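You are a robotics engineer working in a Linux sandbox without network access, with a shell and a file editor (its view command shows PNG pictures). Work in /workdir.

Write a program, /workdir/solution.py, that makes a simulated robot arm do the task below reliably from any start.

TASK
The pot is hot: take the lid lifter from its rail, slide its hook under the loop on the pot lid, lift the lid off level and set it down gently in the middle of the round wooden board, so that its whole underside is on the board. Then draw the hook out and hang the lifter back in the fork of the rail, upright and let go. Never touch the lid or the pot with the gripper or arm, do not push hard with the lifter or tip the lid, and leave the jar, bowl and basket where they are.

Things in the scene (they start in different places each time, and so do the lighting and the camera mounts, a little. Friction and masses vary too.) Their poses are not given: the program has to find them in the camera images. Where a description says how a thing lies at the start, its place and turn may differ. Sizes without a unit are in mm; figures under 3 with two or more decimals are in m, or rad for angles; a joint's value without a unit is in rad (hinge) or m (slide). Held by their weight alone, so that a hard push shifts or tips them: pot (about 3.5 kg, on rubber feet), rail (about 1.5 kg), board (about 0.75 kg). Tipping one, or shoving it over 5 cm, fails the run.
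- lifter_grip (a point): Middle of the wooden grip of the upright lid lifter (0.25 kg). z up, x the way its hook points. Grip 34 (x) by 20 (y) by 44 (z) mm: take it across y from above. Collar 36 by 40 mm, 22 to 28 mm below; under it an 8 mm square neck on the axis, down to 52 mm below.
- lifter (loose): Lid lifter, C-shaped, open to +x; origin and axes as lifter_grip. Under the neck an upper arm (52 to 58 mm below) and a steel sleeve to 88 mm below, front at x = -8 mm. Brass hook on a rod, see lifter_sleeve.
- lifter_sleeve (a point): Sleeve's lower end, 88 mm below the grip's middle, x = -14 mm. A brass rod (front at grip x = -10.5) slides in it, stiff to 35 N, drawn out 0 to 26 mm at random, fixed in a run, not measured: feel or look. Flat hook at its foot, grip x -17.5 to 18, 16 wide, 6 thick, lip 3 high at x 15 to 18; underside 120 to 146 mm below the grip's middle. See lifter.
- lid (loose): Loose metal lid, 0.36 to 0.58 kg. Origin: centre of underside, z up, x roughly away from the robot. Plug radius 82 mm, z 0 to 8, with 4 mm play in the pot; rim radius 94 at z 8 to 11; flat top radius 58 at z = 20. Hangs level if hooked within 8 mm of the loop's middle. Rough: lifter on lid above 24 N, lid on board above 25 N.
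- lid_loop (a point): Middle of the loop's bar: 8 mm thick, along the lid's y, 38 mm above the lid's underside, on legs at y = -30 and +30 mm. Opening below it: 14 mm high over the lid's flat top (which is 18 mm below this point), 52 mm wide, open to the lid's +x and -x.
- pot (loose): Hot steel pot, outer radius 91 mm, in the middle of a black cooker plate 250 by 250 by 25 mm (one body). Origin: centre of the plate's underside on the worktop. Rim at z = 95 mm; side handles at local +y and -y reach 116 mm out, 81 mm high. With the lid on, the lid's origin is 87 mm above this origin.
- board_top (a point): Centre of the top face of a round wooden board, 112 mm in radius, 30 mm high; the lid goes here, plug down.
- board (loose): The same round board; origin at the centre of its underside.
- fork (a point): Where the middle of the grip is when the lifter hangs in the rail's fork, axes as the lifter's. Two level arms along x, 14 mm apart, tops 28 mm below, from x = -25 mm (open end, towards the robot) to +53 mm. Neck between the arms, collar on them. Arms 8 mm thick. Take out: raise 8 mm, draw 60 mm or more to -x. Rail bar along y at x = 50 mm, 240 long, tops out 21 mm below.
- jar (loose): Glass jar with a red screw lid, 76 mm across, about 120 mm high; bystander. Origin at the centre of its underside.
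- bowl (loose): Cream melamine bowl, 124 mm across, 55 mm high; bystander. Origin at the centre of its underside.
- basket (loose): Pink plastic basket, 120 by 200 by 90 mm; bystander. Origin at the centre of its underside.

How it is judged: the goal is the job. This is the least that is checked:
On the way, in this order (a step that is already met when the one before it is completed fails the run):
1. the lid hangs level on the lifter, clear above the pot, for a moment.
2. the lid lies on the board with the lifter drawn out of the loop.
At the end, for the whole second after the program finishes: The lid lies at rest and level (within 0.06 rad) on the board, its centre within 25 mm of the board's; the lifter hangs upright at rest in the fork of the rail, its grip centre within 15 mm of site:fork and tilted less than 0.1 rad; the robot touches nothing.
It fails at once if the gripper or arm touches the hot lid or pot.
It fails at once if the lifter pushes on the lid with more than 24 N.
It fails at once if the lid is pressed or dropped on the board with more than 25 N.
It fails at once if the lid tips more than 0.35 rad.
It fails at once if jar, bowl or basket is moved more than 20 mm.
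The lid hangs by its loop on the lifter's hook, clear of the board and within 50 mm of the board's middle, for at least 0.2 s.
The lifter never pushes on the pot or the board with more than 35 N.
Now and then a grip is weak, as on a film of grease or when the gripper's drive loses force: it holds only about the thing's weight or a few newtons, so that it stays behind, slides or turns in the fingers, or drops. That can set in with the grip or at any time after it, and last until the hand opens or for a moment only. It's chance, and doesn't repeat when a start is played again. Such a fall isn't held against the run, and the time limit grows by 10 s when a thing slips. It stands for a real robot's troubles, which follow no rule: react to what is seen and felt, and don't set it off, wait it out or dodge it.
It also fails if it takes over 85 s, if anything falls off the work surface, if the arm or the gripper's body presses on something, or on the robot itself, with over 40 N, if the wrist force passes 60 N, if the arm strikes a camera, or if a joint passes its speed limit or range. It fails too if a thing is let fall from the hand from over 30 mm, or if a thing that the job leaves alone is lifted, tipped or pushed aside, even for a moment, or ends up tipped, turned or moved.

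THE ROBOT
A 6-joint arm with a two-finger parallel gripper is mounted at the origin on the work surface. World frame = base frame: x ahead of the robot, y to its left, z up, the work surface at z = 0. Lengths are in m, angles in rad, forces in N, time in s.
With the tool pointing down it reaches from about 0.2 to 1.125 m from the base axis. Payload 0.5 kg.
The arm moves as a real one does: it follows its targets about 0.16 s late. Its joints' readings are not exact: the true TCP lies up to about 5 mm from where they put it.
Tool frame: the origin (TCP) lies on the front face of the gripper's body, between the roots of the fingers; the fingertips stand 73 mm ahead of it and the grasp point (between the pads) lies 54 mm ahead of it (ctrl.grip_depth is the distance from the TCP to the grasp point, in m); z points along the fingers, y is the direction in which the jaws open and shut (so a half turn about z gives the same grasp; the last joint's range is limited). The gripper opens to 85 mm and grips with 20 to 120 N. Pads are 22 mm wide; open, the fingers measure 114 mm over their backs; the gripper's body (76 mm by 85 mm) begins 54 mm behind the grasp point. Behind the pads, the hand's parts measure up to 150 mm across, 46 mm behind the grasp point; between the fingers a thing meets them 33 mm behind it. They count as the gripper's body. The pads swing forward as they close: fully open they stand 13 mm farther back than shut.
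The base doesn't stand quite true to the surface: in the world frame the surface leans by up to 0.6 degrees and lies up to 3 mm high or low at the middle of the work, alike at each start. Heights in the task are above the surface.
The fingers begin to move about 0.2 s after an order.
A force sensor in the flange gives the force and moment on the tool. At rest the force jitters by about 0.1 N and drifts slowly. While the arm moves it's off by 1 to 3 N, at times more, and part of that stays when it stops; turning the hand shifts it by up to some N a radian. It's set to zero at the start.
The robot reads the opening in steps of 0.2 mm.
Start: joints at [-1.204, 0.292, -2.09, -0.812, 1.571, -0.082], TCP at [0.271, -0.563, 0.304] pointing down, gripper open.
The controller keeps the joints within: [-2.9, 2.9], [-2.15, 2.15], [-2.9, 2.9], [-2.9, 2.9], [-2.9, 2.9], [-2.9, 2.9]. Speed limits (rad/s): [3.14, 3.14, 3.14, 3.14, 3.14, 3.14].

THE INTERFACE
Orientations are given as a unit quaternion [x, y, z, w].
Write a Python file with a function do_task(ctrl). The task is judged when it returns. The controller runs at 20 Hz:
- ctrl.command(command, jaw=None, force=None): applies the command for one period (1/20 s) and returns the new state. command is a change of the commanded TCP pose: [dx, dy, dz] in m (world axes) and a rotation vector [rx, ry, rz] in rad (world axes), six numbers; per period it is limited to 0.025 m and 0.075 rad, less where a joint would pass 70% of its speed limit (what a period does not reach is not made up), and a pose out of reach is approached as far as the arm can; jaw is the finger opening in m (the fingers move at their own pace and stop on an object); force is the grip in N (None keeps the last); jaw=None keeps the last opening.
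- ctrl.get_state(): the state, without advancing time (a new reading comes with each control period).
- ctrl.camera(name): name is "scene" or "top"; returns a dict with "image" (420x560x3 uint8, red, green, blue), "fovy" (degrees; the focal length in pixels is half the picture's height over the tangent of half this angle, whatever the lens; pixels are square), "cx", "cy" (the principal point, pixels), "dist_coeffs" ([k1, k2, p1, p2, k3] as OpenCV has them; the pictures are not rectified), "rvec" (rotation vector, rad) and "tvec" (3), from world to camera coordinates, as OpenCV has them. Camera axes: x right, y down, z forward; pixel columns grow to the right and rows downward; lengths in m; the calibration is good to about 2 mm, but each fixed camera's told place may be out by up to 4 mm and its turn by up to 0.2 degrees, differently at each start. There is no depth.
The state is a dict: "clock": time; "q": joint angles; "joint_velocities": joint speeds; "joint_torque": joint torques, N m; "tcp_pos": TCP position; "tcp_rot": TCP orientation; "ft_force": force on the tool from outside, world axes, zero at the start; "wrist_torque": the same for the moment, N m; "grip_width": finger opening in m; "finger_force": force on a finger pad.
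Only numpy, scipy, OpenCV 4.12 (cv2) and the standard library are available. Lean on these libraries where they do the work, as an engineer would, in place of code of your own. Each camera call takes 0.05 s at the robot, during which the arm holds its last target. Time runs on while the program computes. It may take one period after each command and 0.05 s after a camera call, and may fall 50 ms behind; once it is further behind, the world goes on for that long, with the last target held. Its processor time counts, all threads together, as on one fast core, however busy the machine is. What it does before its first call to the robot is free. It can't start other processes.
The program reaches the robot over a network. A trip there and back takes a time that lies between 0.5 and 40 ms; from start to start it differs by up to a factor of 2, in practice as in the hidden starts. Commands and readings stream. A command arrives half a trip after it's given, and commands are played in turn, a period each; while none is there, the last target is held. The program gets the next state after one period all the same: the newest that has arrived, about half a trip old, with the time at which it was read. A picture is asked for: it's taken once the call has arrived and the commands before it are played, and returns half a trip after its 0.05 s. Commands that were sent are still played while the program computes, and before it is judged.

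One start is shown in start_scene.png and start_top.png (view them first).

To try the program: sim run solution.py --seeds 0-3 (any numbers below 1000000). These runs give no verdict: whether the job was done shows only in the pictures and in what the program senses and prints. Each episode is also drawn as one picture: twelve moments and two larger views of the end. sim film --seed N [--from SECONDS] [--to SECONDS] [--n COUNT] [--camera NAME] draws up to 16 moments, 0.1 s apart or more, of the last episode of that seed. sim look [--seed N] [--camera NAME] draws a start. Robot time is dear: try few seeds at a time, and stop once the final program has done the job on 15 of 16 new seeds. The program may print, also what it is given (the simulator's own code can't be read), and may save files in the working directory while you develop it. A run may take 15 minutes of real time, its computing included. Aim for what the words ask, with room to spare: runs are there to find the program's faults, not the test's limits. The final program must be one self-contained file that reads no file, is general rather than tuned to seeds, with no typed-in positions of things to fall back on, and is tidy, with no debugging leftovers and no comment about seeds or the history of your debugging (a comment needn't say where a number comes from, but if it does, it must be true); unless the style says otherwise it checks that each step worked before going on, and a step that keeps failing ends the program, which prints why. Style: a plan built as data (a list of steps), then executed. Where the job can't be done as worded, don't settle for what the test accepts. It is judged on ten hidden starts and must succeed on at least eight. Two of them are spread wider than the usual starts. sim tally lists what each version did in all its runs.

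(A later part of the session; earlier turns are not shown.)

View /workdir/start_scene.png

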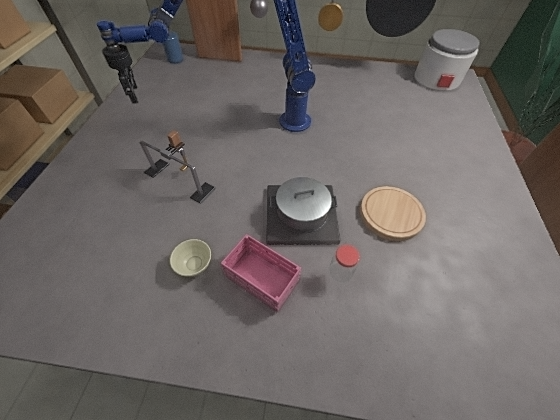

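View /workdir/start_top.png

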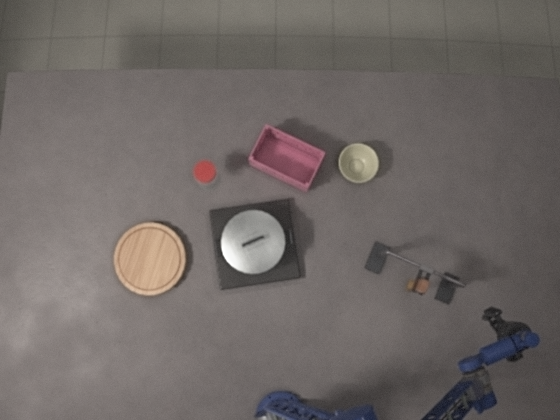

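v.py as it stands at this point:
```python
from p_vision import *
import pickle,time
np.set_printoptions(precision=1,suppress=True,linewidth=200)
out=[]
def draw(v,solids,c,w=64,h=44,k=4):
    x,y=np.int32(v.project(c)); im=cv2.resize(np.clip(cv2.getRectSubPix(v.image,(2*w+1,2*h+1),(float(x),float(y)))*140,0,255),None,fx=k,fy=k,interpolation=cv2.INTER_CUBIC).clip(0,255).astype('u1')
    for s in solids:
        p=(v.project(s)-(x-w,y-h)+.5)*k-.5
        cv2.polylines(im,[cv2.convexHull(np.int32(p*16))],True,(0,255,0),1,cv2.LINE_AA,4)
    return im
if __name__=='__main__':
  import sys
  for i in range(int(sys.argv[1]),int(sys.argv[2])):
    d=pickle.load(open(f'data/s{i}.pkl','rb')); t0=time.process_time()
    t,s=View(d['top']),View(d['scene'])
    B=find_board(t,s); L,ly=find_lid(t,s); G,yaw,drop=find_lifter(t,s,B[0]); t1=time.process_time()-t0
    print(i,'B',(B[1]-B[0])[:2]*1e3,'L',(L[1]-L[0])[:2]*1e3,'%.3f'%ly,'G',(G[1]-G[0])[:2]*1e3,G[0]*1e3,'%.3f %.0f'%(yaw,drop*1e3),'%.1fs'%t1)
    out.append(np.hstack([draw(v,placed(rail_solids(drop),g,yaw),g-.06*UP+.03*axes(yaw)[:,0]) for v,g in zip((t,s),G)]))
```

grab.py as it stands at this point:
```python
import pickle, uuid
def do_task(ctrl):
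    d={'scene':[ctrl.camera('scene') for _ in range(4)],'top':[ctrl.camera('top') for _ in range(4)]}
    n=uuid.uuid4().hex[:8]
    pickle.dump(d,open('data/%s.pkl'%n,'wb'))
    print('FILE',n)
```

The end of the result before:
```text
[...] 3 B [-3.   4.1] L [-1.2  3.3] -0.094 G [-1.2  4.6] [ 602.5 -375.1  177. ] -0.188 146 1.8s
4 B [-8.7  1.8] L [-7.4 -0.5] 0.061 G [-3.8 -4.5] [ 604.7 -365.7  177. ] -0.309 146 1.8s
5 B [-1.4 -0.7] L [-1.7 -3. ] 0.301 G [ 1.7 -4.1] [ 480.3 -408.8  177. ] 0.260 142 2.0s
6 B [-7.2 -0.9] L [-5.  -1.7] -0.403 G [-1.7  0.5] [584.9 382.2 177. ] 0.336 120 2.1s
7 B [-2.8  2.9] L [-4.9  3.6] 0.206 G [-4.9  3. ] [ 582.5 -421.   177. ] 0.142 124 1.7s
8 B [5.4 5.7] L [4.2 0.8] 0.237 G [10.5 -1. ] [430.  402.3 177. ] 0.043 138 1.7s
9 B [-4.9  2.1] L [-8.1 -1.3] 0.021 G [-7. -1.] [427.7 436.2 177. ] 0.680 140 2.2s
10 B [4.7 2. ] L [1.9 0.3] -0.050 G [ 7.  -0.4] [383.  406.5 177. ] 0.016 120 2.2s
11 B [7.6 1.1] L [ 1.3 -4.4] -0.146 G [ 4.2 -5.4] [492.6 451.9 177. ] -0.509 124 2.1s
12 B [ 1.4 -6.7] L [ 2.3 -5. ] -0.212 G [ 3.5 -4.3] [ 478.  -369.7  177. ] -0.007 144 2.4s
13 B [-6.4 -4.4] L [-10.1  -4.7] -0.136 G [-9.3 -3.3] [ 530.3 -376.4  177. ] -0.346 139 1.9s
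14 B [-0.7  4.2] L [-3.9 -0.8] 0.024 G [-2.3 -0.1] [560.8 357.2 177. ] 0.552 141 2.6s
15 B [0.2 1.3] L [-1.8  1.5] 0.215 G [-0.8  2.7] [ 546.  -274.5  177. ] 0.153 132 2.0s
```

```bash
cd /workdir; cat > p_log.py <<'E'

import pickle, uuid
class Logged:
    def __init__(s,c): s.c=c; s.grip_depth=c.grip_depth; s.log=[]; s.pics=[]; s.marks=[]; s.sum=np.zeros(6); s.t=0
    def get_state(s): return s.c.get_state()
    def command(s,cmd,jaw=None,force=None):
        st=s.c.command(cmd,jaw=jaw,force=force); s.sum=s.sum+cmd; s.t=st['clock']; s.log.append(dict(st,cmd=s.sum)); return st
    def camera(s,n):
        p=s.c.camera(n); s.pics.append((s.t,n,p)); return p
_inner=do_task
def do_task(ctrl):
    L=Logged(ctrl)
    try: _inner(L)
    finally:
        n=uuid.uuid4().hex[:8]; pickle.dump((L.log,L.pics),open('data/%s.pkl'%n,'wb')); print('FILE',n)
E
cat > run.sh <<'E'
#!/bin/bash
# run.sh program seeds
cat $1 p_log.py > dev.py
sim run dev.py --seeds $2 | tee last.txt
awk '/^seed/{s=$2+0} /FILE/{system("mv data/"$2".pkl data/r"s".pkl")}' last.txt
E
chmod +x run.sh
cat > p_exp.py <<'E'
class Arm:
    def __init__(s,ctrl):
        s.ctrl=ctrl; s.state=ctrl.get_state()
        R=Rotation.from_quat(s.state['tcp_rot']).as_matrix()
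        s.yaw=np.arctan2(R[1,0],R[0,0]); s.pos=s.state['tcp_pos']-ctrl.grip_depth*UP
    def step(s,pos,yaw,**k):
        s.state=s.ctrl.command(np.r_[pos-s.pos,0,0,yaw-s.yaw],**k); s.pos,s.yaw=np.array(pos),yaw
    def wait(s,t,**k):
        F=[]
        for _ in range(round(t*20)): s.step(s.pos,s.yaw,**k); F.append(s.state['ft_force'])
        return np.mean(F[-3:],0)
    def move(s,pos,yaw,T):
        p0,y0=s.pos,s.yaw; n=round(T*20)
        for i in range(1,n+1):
            u=i/n; u=u**3*(10-15*u+6*u*u); s.step(p0+u*(pos-p0),y0+u*(yaw-y0))
    def feel(s,d,dist,v,th):
        f0=s.wait(.4); p0=s.pos
        for i in range(int(dist/v*20)):
            s.step(s.pos+d*v/20,s.yaw)
            if (f0-s.state['ft_force'])@d>th: break
        print('feel',s.state['clock'],d.round(2),(s.pos-p0)@d*1e3,s.wait(.5)-f0)
def do_task(ctrl):
    np.set_printoptions(precision=4,suppress=True)
    look=lambda n:View([ctrl.camera(n) for _ in range(3)])
    t,s=look('top'),look('scene')
    B=find_board(t,s); L,ly=find_lid(t,s); G,yaw,drop=find_lifter(t,s,B[0])
    g=np.mean(G,0); l=np.mean(L,0); a=Arm(ctrl); X,Y,_=axes(yaw).T
    print(g,yaw,drop,l,ly)
    a.move(a.pos+.05*UP,a.yaw,.6)
    a.move(g+.08*UP,yaw,4); a.wait(.1,jaw=.05,force=20)
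    a.move(g+.008*UP,yaw,1.2); a.wait(.5); look('scene')
    for w in np.arange(.04,.014,-.001): a.wait(.05,jaw=w)
    a.wait(.5); a.wait(.5,jaw=0,force=60)
    a.feel(-UP,.004,.003,3); a.move(a.pos+.009*UP,yaw,.8); p=a.pos
    a.feel(Y,.008,.004,2); a.move(p,yaw,.4); q=a.pos
    a.feel(-Y,.008,.004,2); a.move(p,yaw,.4);a.wait(.4)
    a.move(p-.07*X,yaw,1.5); a.wait(.4); look('scene')
    a.move(a.pos+.15*UP,yaw,1.2)
    X=axes(ly)[:,0]; h=l-.04*X+(LID_TOP+drop+.008)*UP
    a.move(np.r_[h[:2],a.pos[2]],ly,3); a.move(h+.012*UP,ly,1.2); a.wait(.4);look('scene');look('top')
    a.feel(-UP,.025,.005,2); a.move(a.pos+.003*UP,ly,.4); a.wait(.4); look('scene')
E
cat p_vision.py p_exp.py > exp.py; ./run.sh exp.py 1-2
cat > plot.py <<'E'
import pickle,sys,numpy as np,cv2
from scipy.spatial.transform import Rotation
log,pics=pickle.load(open(f'data/r{sys.argv[1]}.pkl','rb'))
g=lambda k:np.array([s[k] for s in log]); t=g('clock')
a,b=(float(sys.argv[2]),float(sys.argv[3])) if len(sys.argv)>3 else (t[0],t[-1]); m=(t>=a)&(t<=b)
e=(g('tcp_pos')-g('cmd')[:,:3]);e-=e[0]
rows=[('F',g('ft_force')),('M',g('wrist_torque')),('err mm',(e*1e3).clip(-6,6)),('z mm',g('tcp_pos')[:,2:]*1e3),('width,finger',np.c_[g('grip_width')*1e3,g('finger_force')])]
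W,H=1800,260;out=[]
for n,y in rows:
    y=y[m];im=np.full((H,W,3),255,'u1');lo,hi=y.min(),y.max()+1e-6
    X=lambda x:50+(x-a)/(b-a)*(W-60);Y=lambda v:H-15-(v-lo)/(hi-lo)*(H-30)
    for x in np.arange(np.ceil(a),b,1 if b-a<40 else 2): cv2.line(im,(int(X(x)),0),(int(X(x)),H),(225,)*3);cv2.putText(im,'%g'%x,(int(X(x)),H-2),0,.4,(0,0,0))
    for v in np.linspace(lo,hi,7): cv2.line(im,(0,int(Y(v))),(W,int(Y(v))),(225,)*3);cv2.putText(im,'%.3g'%v,(0,int(Y(v))),0,.4,(0,0,0))
    for k in range(y.shape[1]): cv2.polylines(im,[np.int32(np.c_[X(t[m]),Y(y[:,k])])],False,[(0,0,255),(0,160,0),(255,0,0)][k],1,cv2.LINE_AA)
    cv2.putText(im,n,(70,15),0,.5,(0,0,0));out.append(im)
cv2.imwrite('pics/plot%s.png'%sys.argv[1],np.vstack(out))
E
python3 plot.py 1; python3 plot.py 2
```

View /workdir/pics/plot1.png

View /workdir/pics/plot2.png

```text
seed 1: ran (30.34 s, 0.41 s of it while the program computed)
  peaks (forces smoothed over 0.04 s; joint_speed as a share of its limit): {'wrist_N': 9.7, 'joint_speed': 0.17}
  printed:
    [ 0.5861 -0.3453  0.177 ] 0.020729404358757537 0.12593807724009745 [0.5862 0.0611 0.087 ] 0.006180394450076829
    feel 10.8167 [-0. -0. -1.] 2.1000000000001573 [-1.2504  0.6484  4.484 ]
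    feel 13.0667 [-0.02  1.    0.  ] 2.200000000000232 [-1.583  -2.3623 -9.4565]
    feel 14.6167 [ 0.02 -1.   -0.  ] 1.0000000000001055 [0.4867 3.0494 0.7335]
    feel 27.525 [-0. -0. -1.] 14.499999999999707 [-1.6882 -0.318   7.7792]
    FILE 7a5a0c43
seed 2: ran (31.77 s, 0.68 s of it while the program computed)
  peaks (forces smoothed over 0.04 s; joint_speed as a share of its limit): {'wrist_N': 9.2, 'joint_speed': 0.19}
  printed:
    [ 0.5251 -0.3491  0.177 ] -0.2564191938754945 0.13401379888262516 [ 0.5649 -0.0298  0.087 ] 0.052785092729357136
    feel 10.9333 [-0. -0. -1.] 1.8000000000001348 [-1.7376  1.076   4.6968]
    feel 14.1833 [0.25 0.97 0.  ] 6.199999999999835 [-0.4183 -3.3544  0.9356]
    feel 15.8833 [-0.25 -0.97 -0.  ] 1.5999999999999577 [1.0492 3.5876 0.5927]
    feel 28.9833 [-0. -0. -1.] 15.749999999998792 [-1.1552 -0.0623  5.3341]
    FILE 9aa0dc56
seed 1 drawn, picture: /workdir/pics/film_18_1.png
seed 2 drawn, picture: /workdir/pics/film_18_2.png
2 run
```

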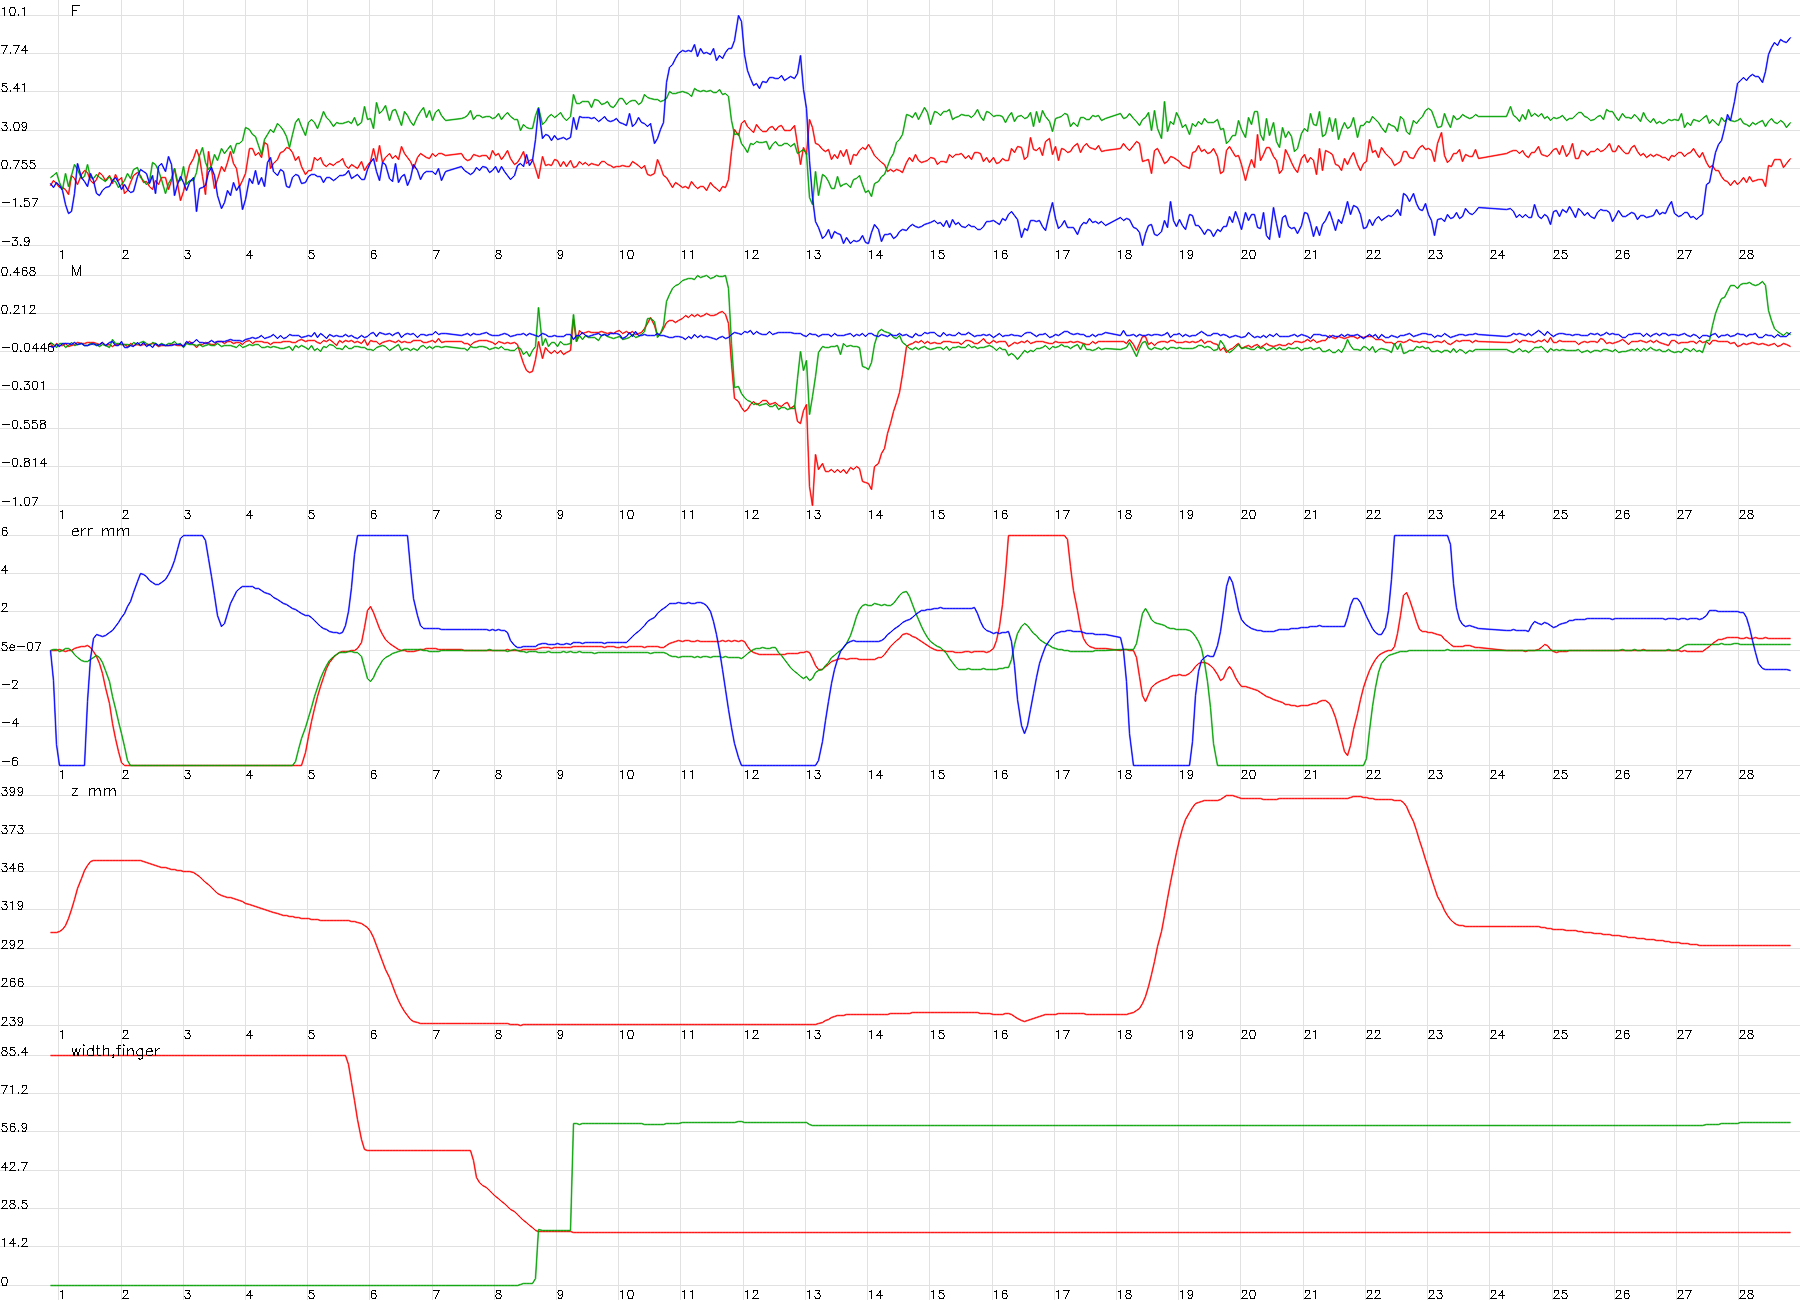

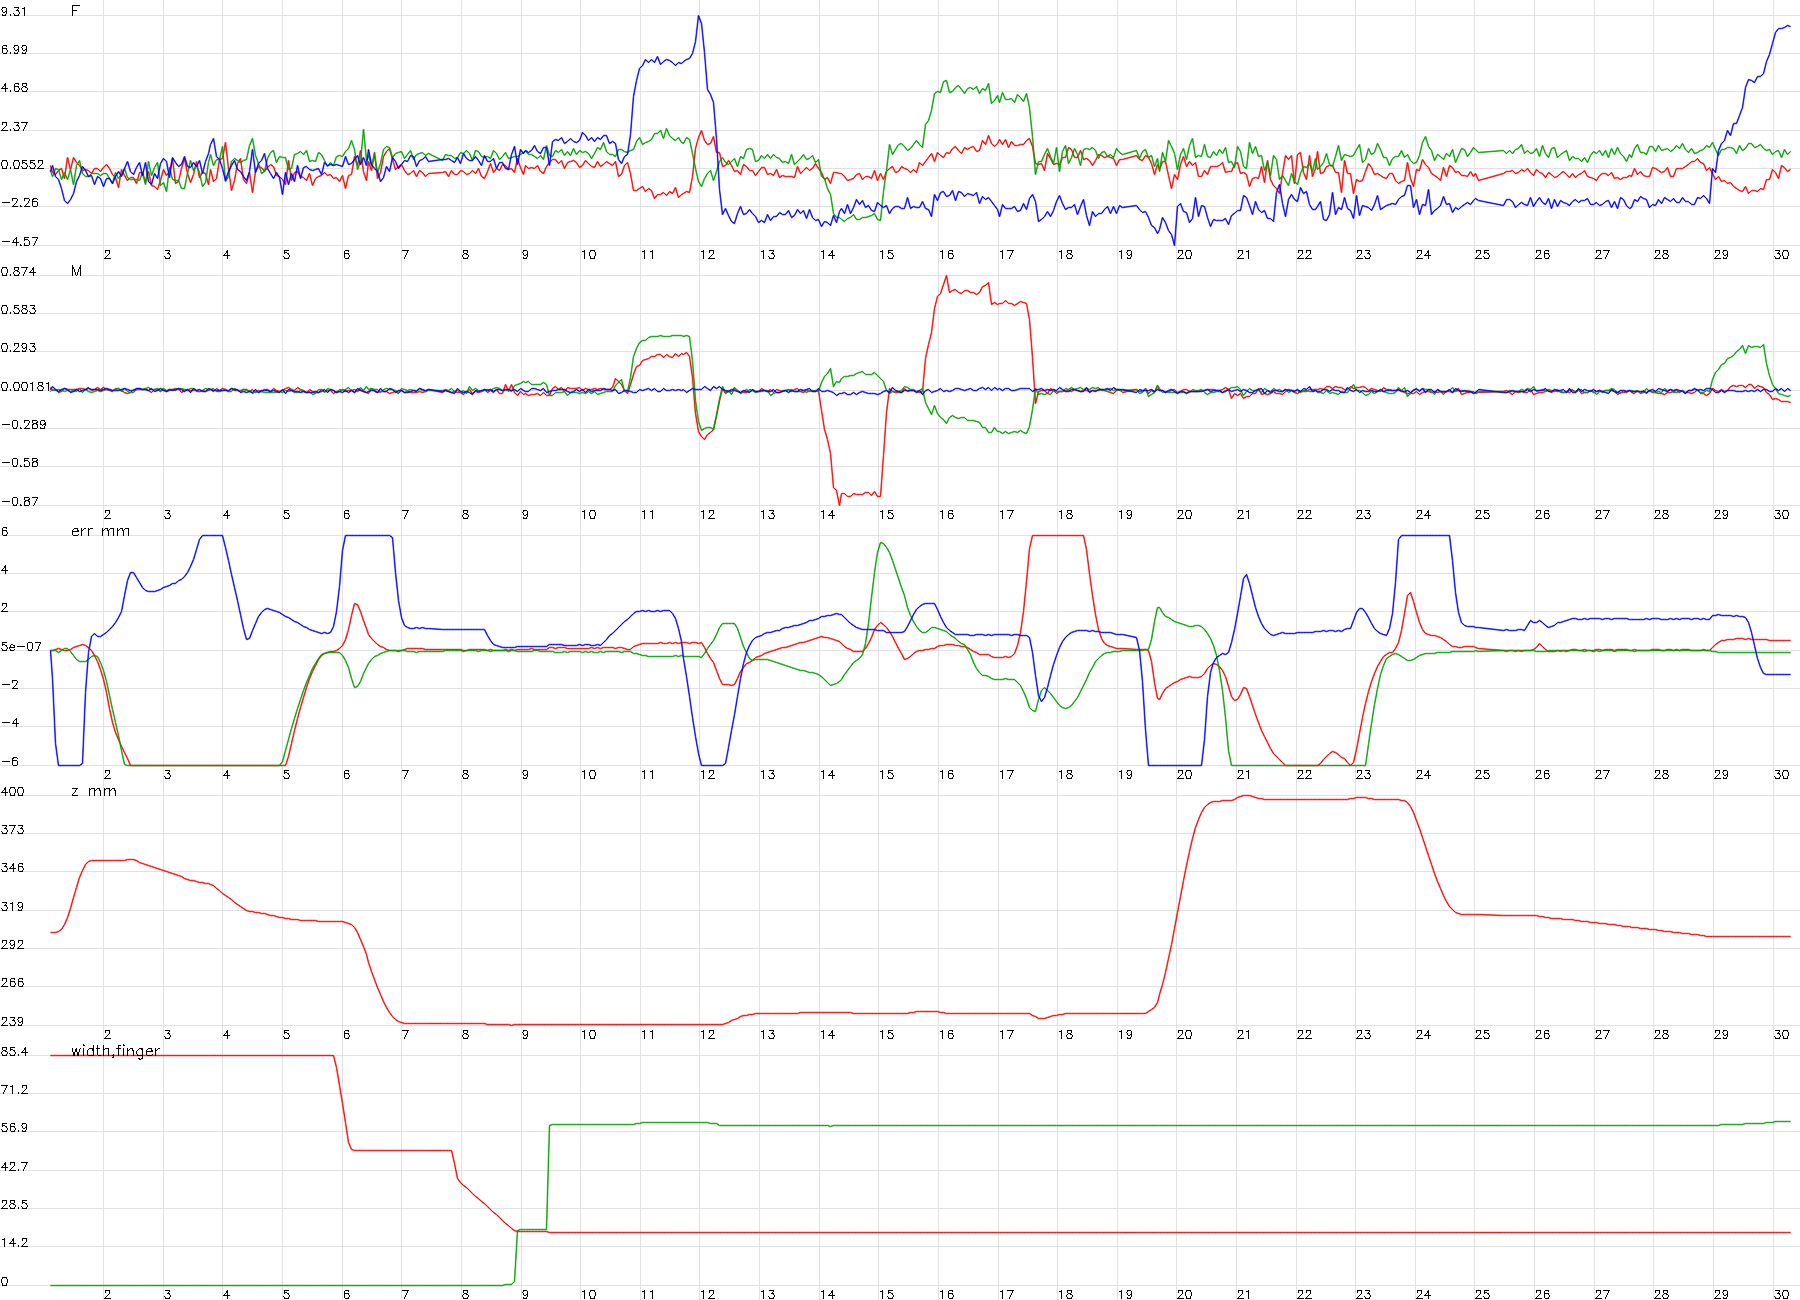

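```bash
cd /workdir; cat > kin.py <<'E'
import pickle,numpy as np,sys
from scipy.optimize import least_squares
from scipy.spatial.transform import Rotation as Ro
np.set_printoptions(precision=4,suppress=True,linewidth=200)
L=sum([pickle.load(open(f'data/r{i}.pkl','rb'))[0] for i in(1,2)],[])
q=np.array([s['q'] for s in L]);p=np.array([s['tcp_pos'] for s in L]);R=Ro.from_quat([s['tcp_rot'] for s in L]).as_matrix()
print(q[::60],p[::60])
for s2 in(1,-1):
 for s3 in (1,-1):
  a2=s2*q[:,1];a3=a2+s3*q[:,2]
  c,s=np.cos(q[:,0]),np.sin(q[:,0]);er=np.c_[c,s,0*c];et=np.c_[-s,c,0*c];ez=np.array([0,0,1.])+0*er
  f=lambda a:(np.sin(a)[:,None]*er+np.cos(a)[:,None]*ez)
  A=np.stack([ez,er,et,f(a2),f(a2+np.pi/2),f(a3),f(a3+np.pi/2),R[:,:,2]],-1).reshape(-1,8)
  x=np.linalg.lstsq(A,p.ravel(),rcond=None)[0];print(s2,s3,x,np.std(A@x-p.ravel()))
E
python3 kin.py
```

View /workdir/pics/film_18_1.png

```text
[[-1.2038  0.2927 -2.0903 -0.8111  1.5708 -0.0818]
 [-0.8163  0.2721 -2.0503 -0.75    1.5708 -0.4163]
 [-0.6076  0.4638 -2.0149 -0.9078  1.5708 -0.6284]
 [-0.6076  0.4651 -2.0151 -0.9097  1.5708 -0.6283]
 [-0.6069  0.4638 -2.0141 -0.9012  1.5704 -0.6283]
 [-0.6089  0.4539 -2.01   -0.893   1.5709 -0.6288]
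 [-0.6738  0.1682 -2.0034 -0.6015  1.5706 -0.6946]
 [ 0.0165  0.0442 -2.1384 -0.612   1.5709  0.0103]
 [ 0.0177  0.1831 -2.2488 -0.8611  1.5709  0.0116]
 [ 0.0184  0.2    -2.2572 -0.8888  1.5705  0.0116]
 [-0.9134  0.2185 -2.1045 -0.7584  1.5708 -0.2623]
 [-0.6678  0.3979 -2.1255 -0.9516  1.5708 -0.4114]
 [-0.6678  0.4047 -2.1278 -0.9614  1.5709 -0.4114]
 [-0.6659  0.3906 -2.1243 -0.9442  1.5708 -0.4114]
 [-0.6689  0.3904 -2.1228 -0.9432  1.5722 -0.4137]
 [-0.7174  0.3094 -2.2659 -1.0047  1.5709 -0.4611]
 [-0.4    -0.0072 -2.1897 -0.6114  1.5708 -0.3261]
 [-0.158   0.1243 -2.2825 -0.8365  1.5708 -0.2107]
 [-0.1579  0.1484 -2.2966 -0.8743  1.5708 -0.2107]] [[ 0.2712 -0.5631  0.3034]
 [ 0.4697 -0.4251  0.3263]
 [ 0.5861 -0.3454  0.2398]
 [ 0.5862 -0.3454  0.239 ]
 [ 0.5859 -0.3447  0.2391]
 [ 0.586  -0.3463  0.2464]
 [ 0.5152 -0.346   0.3932]
 [ 0.546   0.0601  0.3963]
 [ 0.5462  0.0608  0.3029]
 [ 0.5468  0.0611  0.2941]
 [ 0.4091 -0.4464  0.3345]
 [ 0.525  -0.349   0.2427]
 [ 0.5252 -0.3491  0.2389]
 [ 0.5254 -0.3478  0.2467]
 [ 0.5249 -0.3496  0.2472]
 [ 0.4575 -0.3313  0.2466]
 [ 0.4972 -0.1548  0.3967]
 [ 0.525  -0.0319  0.3157]
 [ 0.525  -0.0319  0.3022]]
1 1 [0.1804 0.1481 0.0511 0.0634 0.7654 0.1896 0.4154 0.0765] 0.002275688520822615
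1 -1 [ 0.2419  0.146   0.0511  0.5575  0.0003  0.4591 -0.0002  0.1389] 0.00019524457245615064
-1 1 [ 0.7081  1.0543  0.0511 -0.4685 -0.2907 -0.0181  0.4252  0.1842] 0.005707660606733937
-1 -1 [ 0.8004  1.0542  0.0511  0.2562 -0.7163  0.3749  0.1908  0.2738] 0.006411992837377348
```

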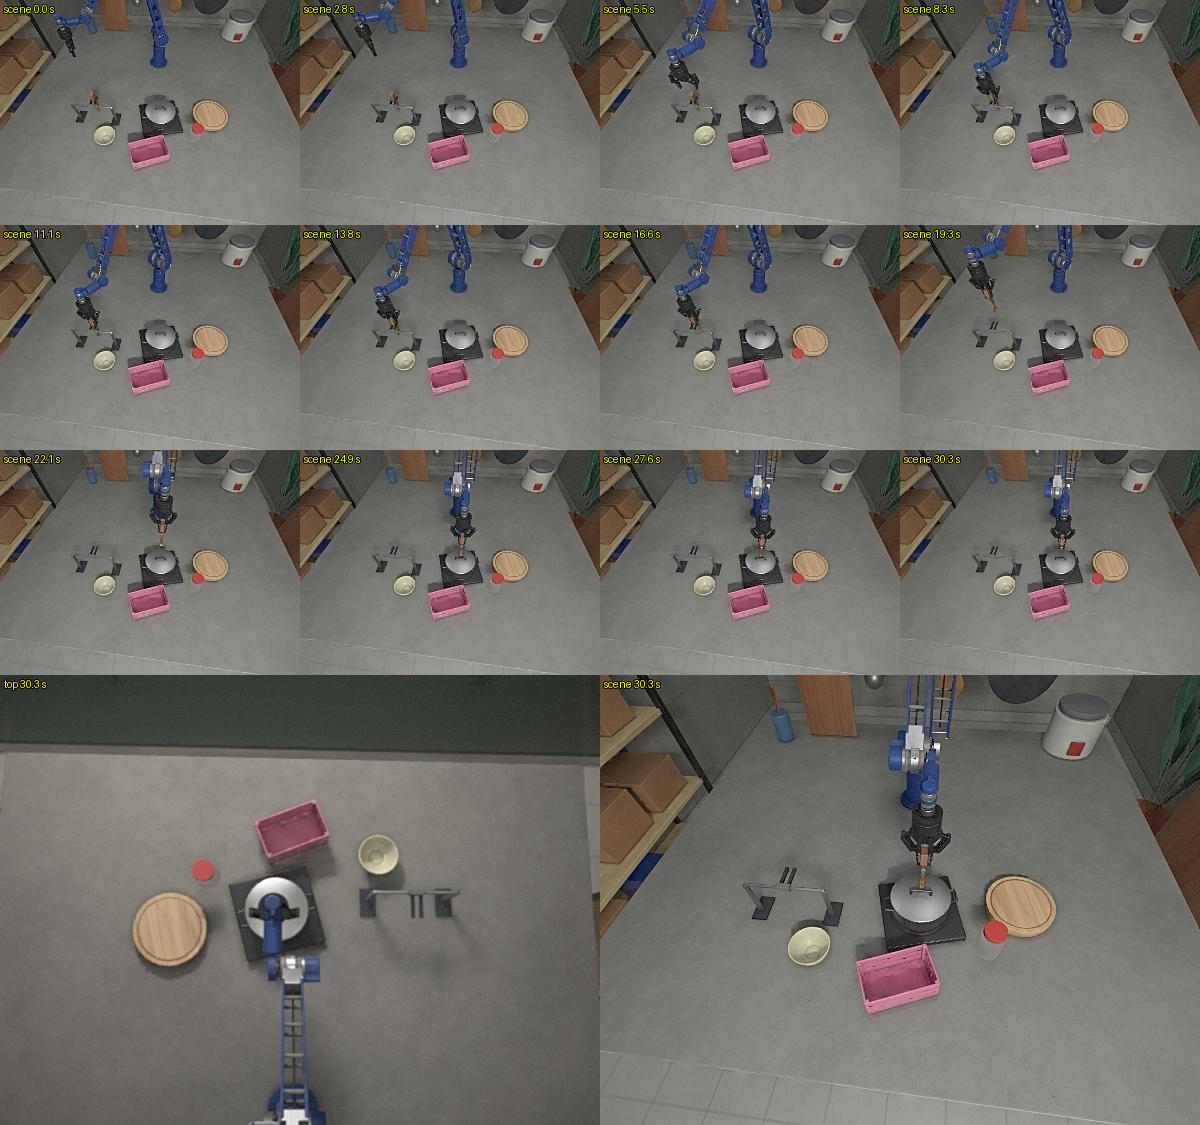

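```bash
cd /workdir; cat > kin.py <<'E'
import pickle,numpy as np,sys,cv2
from scipy.optimize import least_squares
from scipy.spatial.transform import Rotation as Ro
np.set_printoptions(precision=4,suppress=True,linewidth=200)
L=sum([pickle.load(open(f'data/r{i}.pkl','rb'))[0] for i in(1,2)],[])
q=np.array([s['q'] for s in L]);p=np.array([s['tcp_pos'] for s in L]);R=Ro.from_quat([s['tcp_rot'] for s in L]).as_matrix()
a2=q[:,1];a3=a2-q[:,2];a4=a3+q[:,3]
c,s=np.cos(q[:,0]),np.sin(q[:,0]);er=np.c_[c,s,0*c];et=np.c_[-s,c,0*c];ez=np.array([0,0,1.])+0*er
f=lambda a:(np.sin(a)[:,None]*er+np.cos(a)[:,None]*ez)
A=np.stack([ez,er,et,f(a2),f(a3),f(a4),R[:,:,2]],-1).reshape(-1,7)
x=np.linalg.lstsq(A,p.ravel(),rcond=None)[0];print(x,np.std(A@x-p.ravel()))
def ik(p):
    r=np.sqrt(p[:,0]**2+p[:,1]**2-x[2]**2);q1=np.arctan2(p[:,1],p[:,0])-np.arctan2(x[2],r)
    r=r-x[1]-x[5];z=p[:,2]-x[0]+x[6];d=np.hypot(r,z)
    e=np.arccos((d*d-x[3]**2-x[4]**2)/2/x[3]/x[4]);q2=np.arctan2(r,z)-np.arctan2(x[4]*np.sin(e),x[3]+x[4]*np.cos(e))
    return np.c_[q1,q2,-e,np.pi/2-q2-e]
def plot(rows,t,a,b,name,W=1800,H=230):
  out=[];m=(t>=a)&(t<=b)
  for n,y in rows:
    y=y[m];im=np.full((H,W,3),255,'u1');lo,hi=y.min(),y.max()+1e-6
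    X=lambda x:50+(x-a)/(b-a)*(W-60);Y=lambda v:H-15-(v-lo)/(hi-lo)*(H-30)
    for x in np.arange(np.ceil(a),b,1 if b-a<40 else 2): cv2.line(im,(int(X(x)),0),(int(X(x)),H),(225,)*3);cv2.putText(im,'%g'%x,(int(X(x)),H-2),0,.4,(0,0,0))
    for v in np.linspace(lo,hi,7): cv2.line(im,(0,int(Y(v))),(W,int(Y(v))),(225,)*3);cv2.putText(im,'%.3g'%v,(0,int(Y(v))),0,.4,(0,0,0))
    for k in range(y.shape[1]): cv2.polylines(im,[np.int32(np.c_[X(t[m]),Y(y[:,k])])],False,[(0,0,255),(0,160,0),(255,0,0),(0,0,0)][k],1,cv2.LINE_AA)
    cv2.putText(im,n,(70,15),0,.5,(0,0,0));out.append(im)
  cv2.imwrite(name,np.vstack(out))
if __name__=='__main__':
  log=pickle.load(open(f'data/r{sys.argv[1]}.pkl','rb'))[0];g=lambda k:np.array([s[k] for s in log]);t=g('clock')
  qd=ik(g('cmd')[:,:3]+[.27098,-.56257,.3038]);q=g('q')[:,:4]
  qd3=np.vstack([qd[:1]]*3+[qd[:-3]]);e=(qd3-q)*1e3;v=np.gradient(qd,t,axis=0)*1e3;T=g('joint_torque')
  rows=[]
  for j in range(3): rows+=[(f'j{j+1} err(mrad) red, vel cmd/10 green, vel/10 blue',np.c_[e[:,j],v[:,j]/10,np.gradient(q[:,j],t)*100].clip(-15,15)),('torque',T[:,j:j+1])]
  rows+=[('j4',np.c_[e[:,3],v[:,3]/10].clip(-15,15))]
  plot(rows,t,float(sys.argv[2]),float(sys.argv[3]),'pics/j.png')
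E
python3 kin.py 1 5 29
```

View /workdir/pics/j.png

```text
[ 0.2419 -0.      0.0511  0.5574  0.4589  0.1466  0.1389] 2.961991844551003e-16
```

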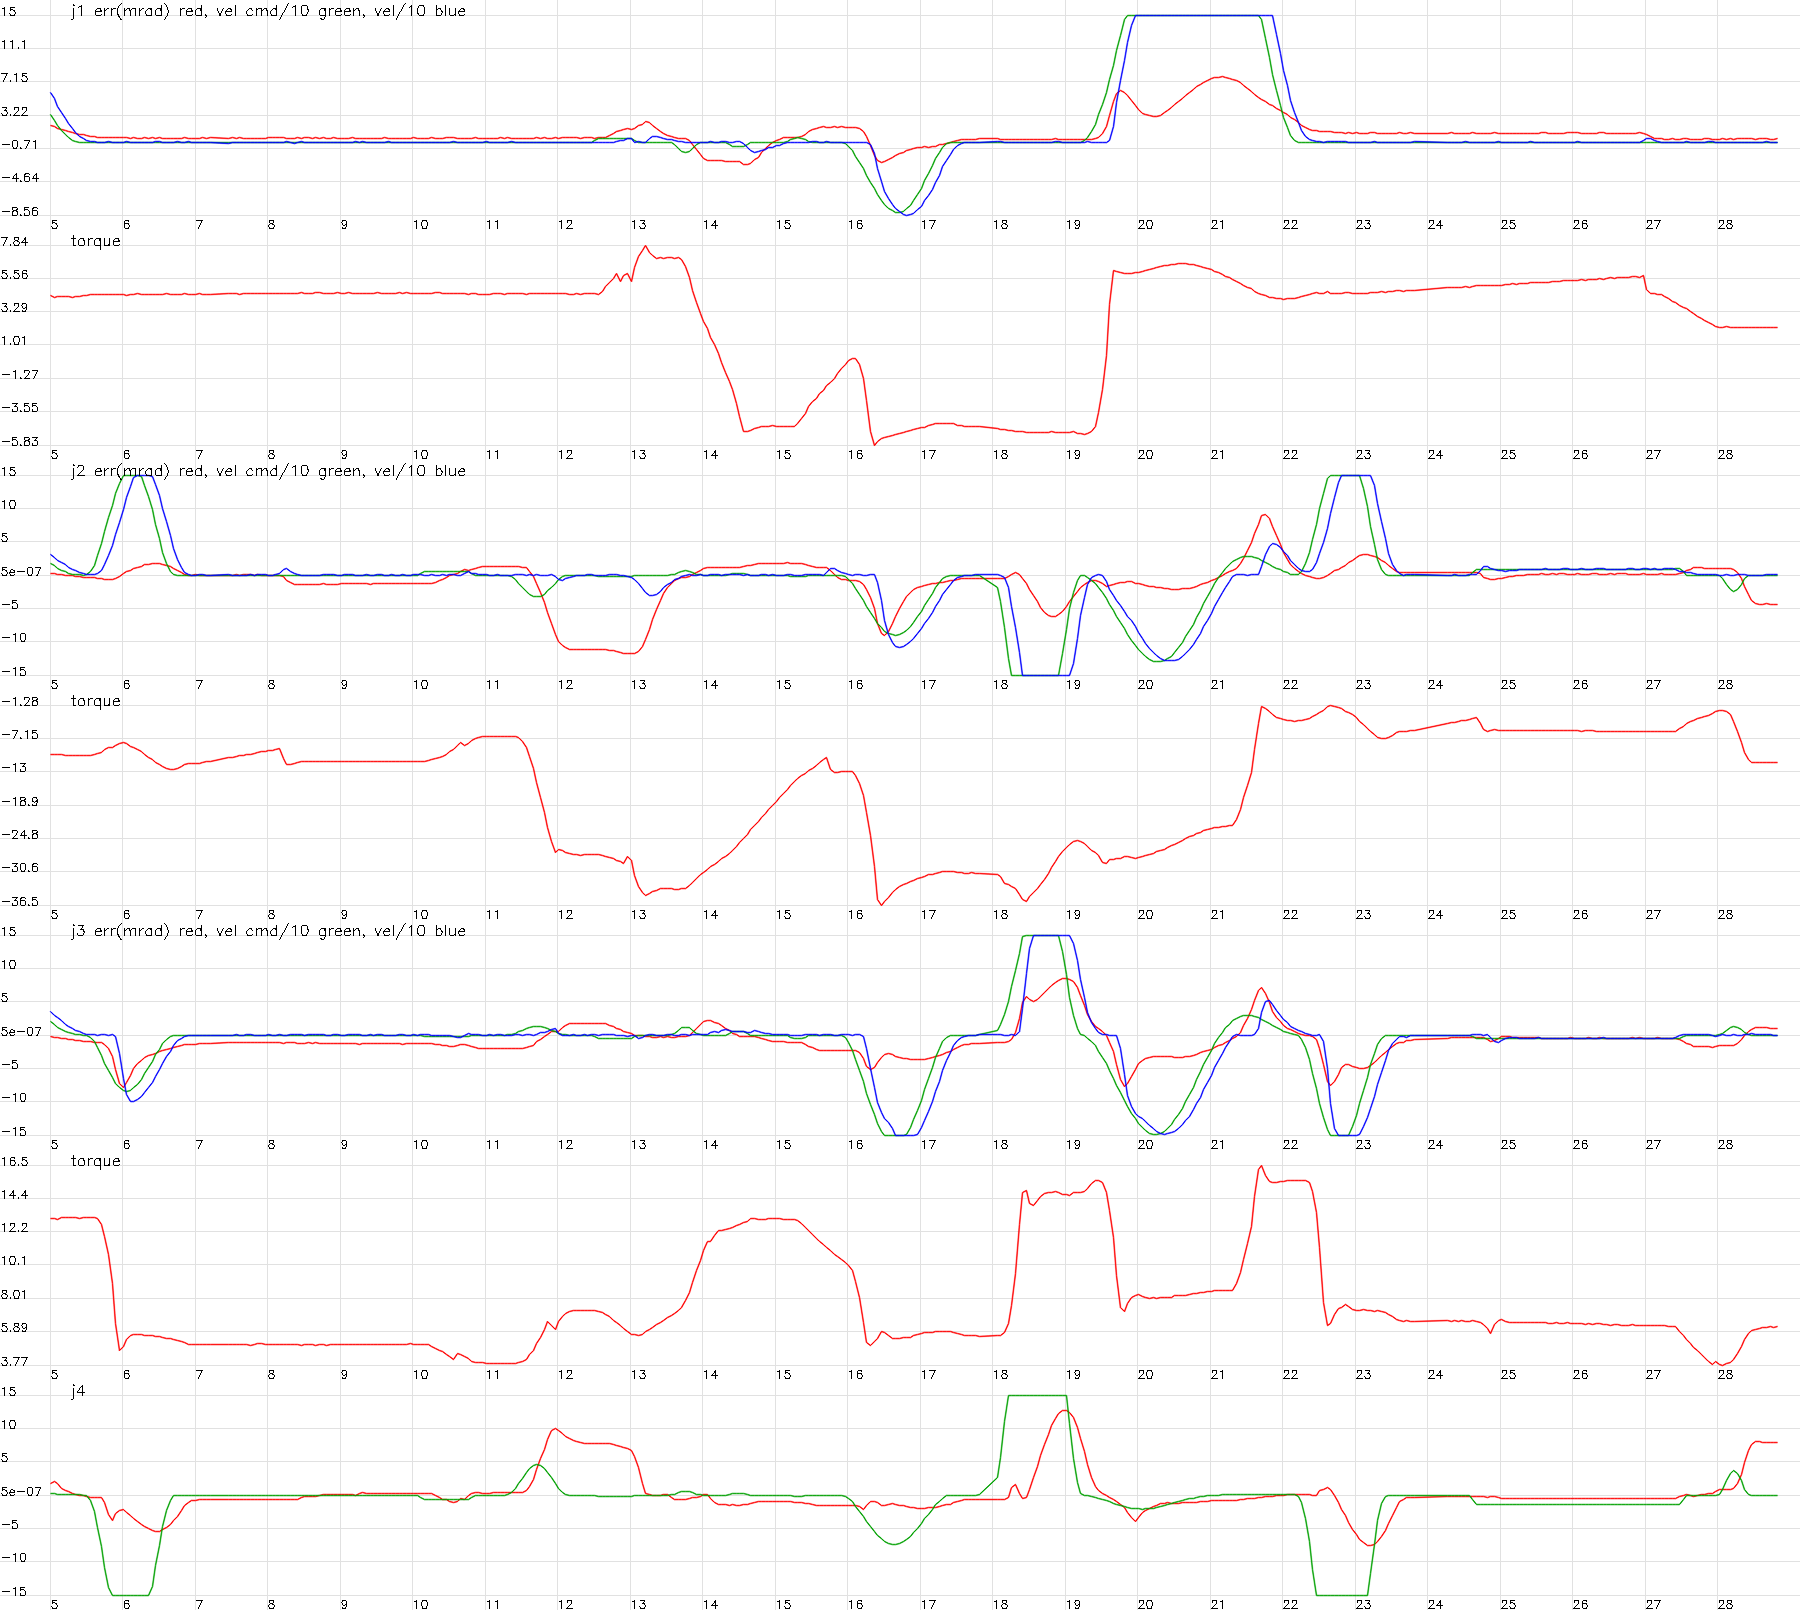

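```bash
cd /workdir; cat > v4.py <<'E'
from v import *
rows=[]
for i in(1,2):
    log,pics=pickle.load(open(f'data/r{i}.pkl','rb'));r=[]
    ts=sorted({t for t,n,p in pics if n=='scene' and t>0})
    for T in ts:
        v=View([p for t,n,p in pics if n=='scene' and t==T]); st=[s for s in log if s['clock']==T][0]
        c=st['tcp_pos']-.062*UP; R=Rotation.from_quat(st['tcp_rot']).as_matrix(); yaw=np.arctan2(R[1,0],R[0,0])
        r.append(np.vstack([draw(v,[],c-.08*UP,36,40,6),draw(v,placed(grip_solids()+hook_solids([0,.126,.134][i]),c,yaw),c-.08*UP,36,40,6)]))
    rows.append(np.hstack(r))
cv2.imwrite('pics/all.png',np.vstack(rows)[...,::-1])
E
python3 v4.py
```

View /workdir/pics/all.png

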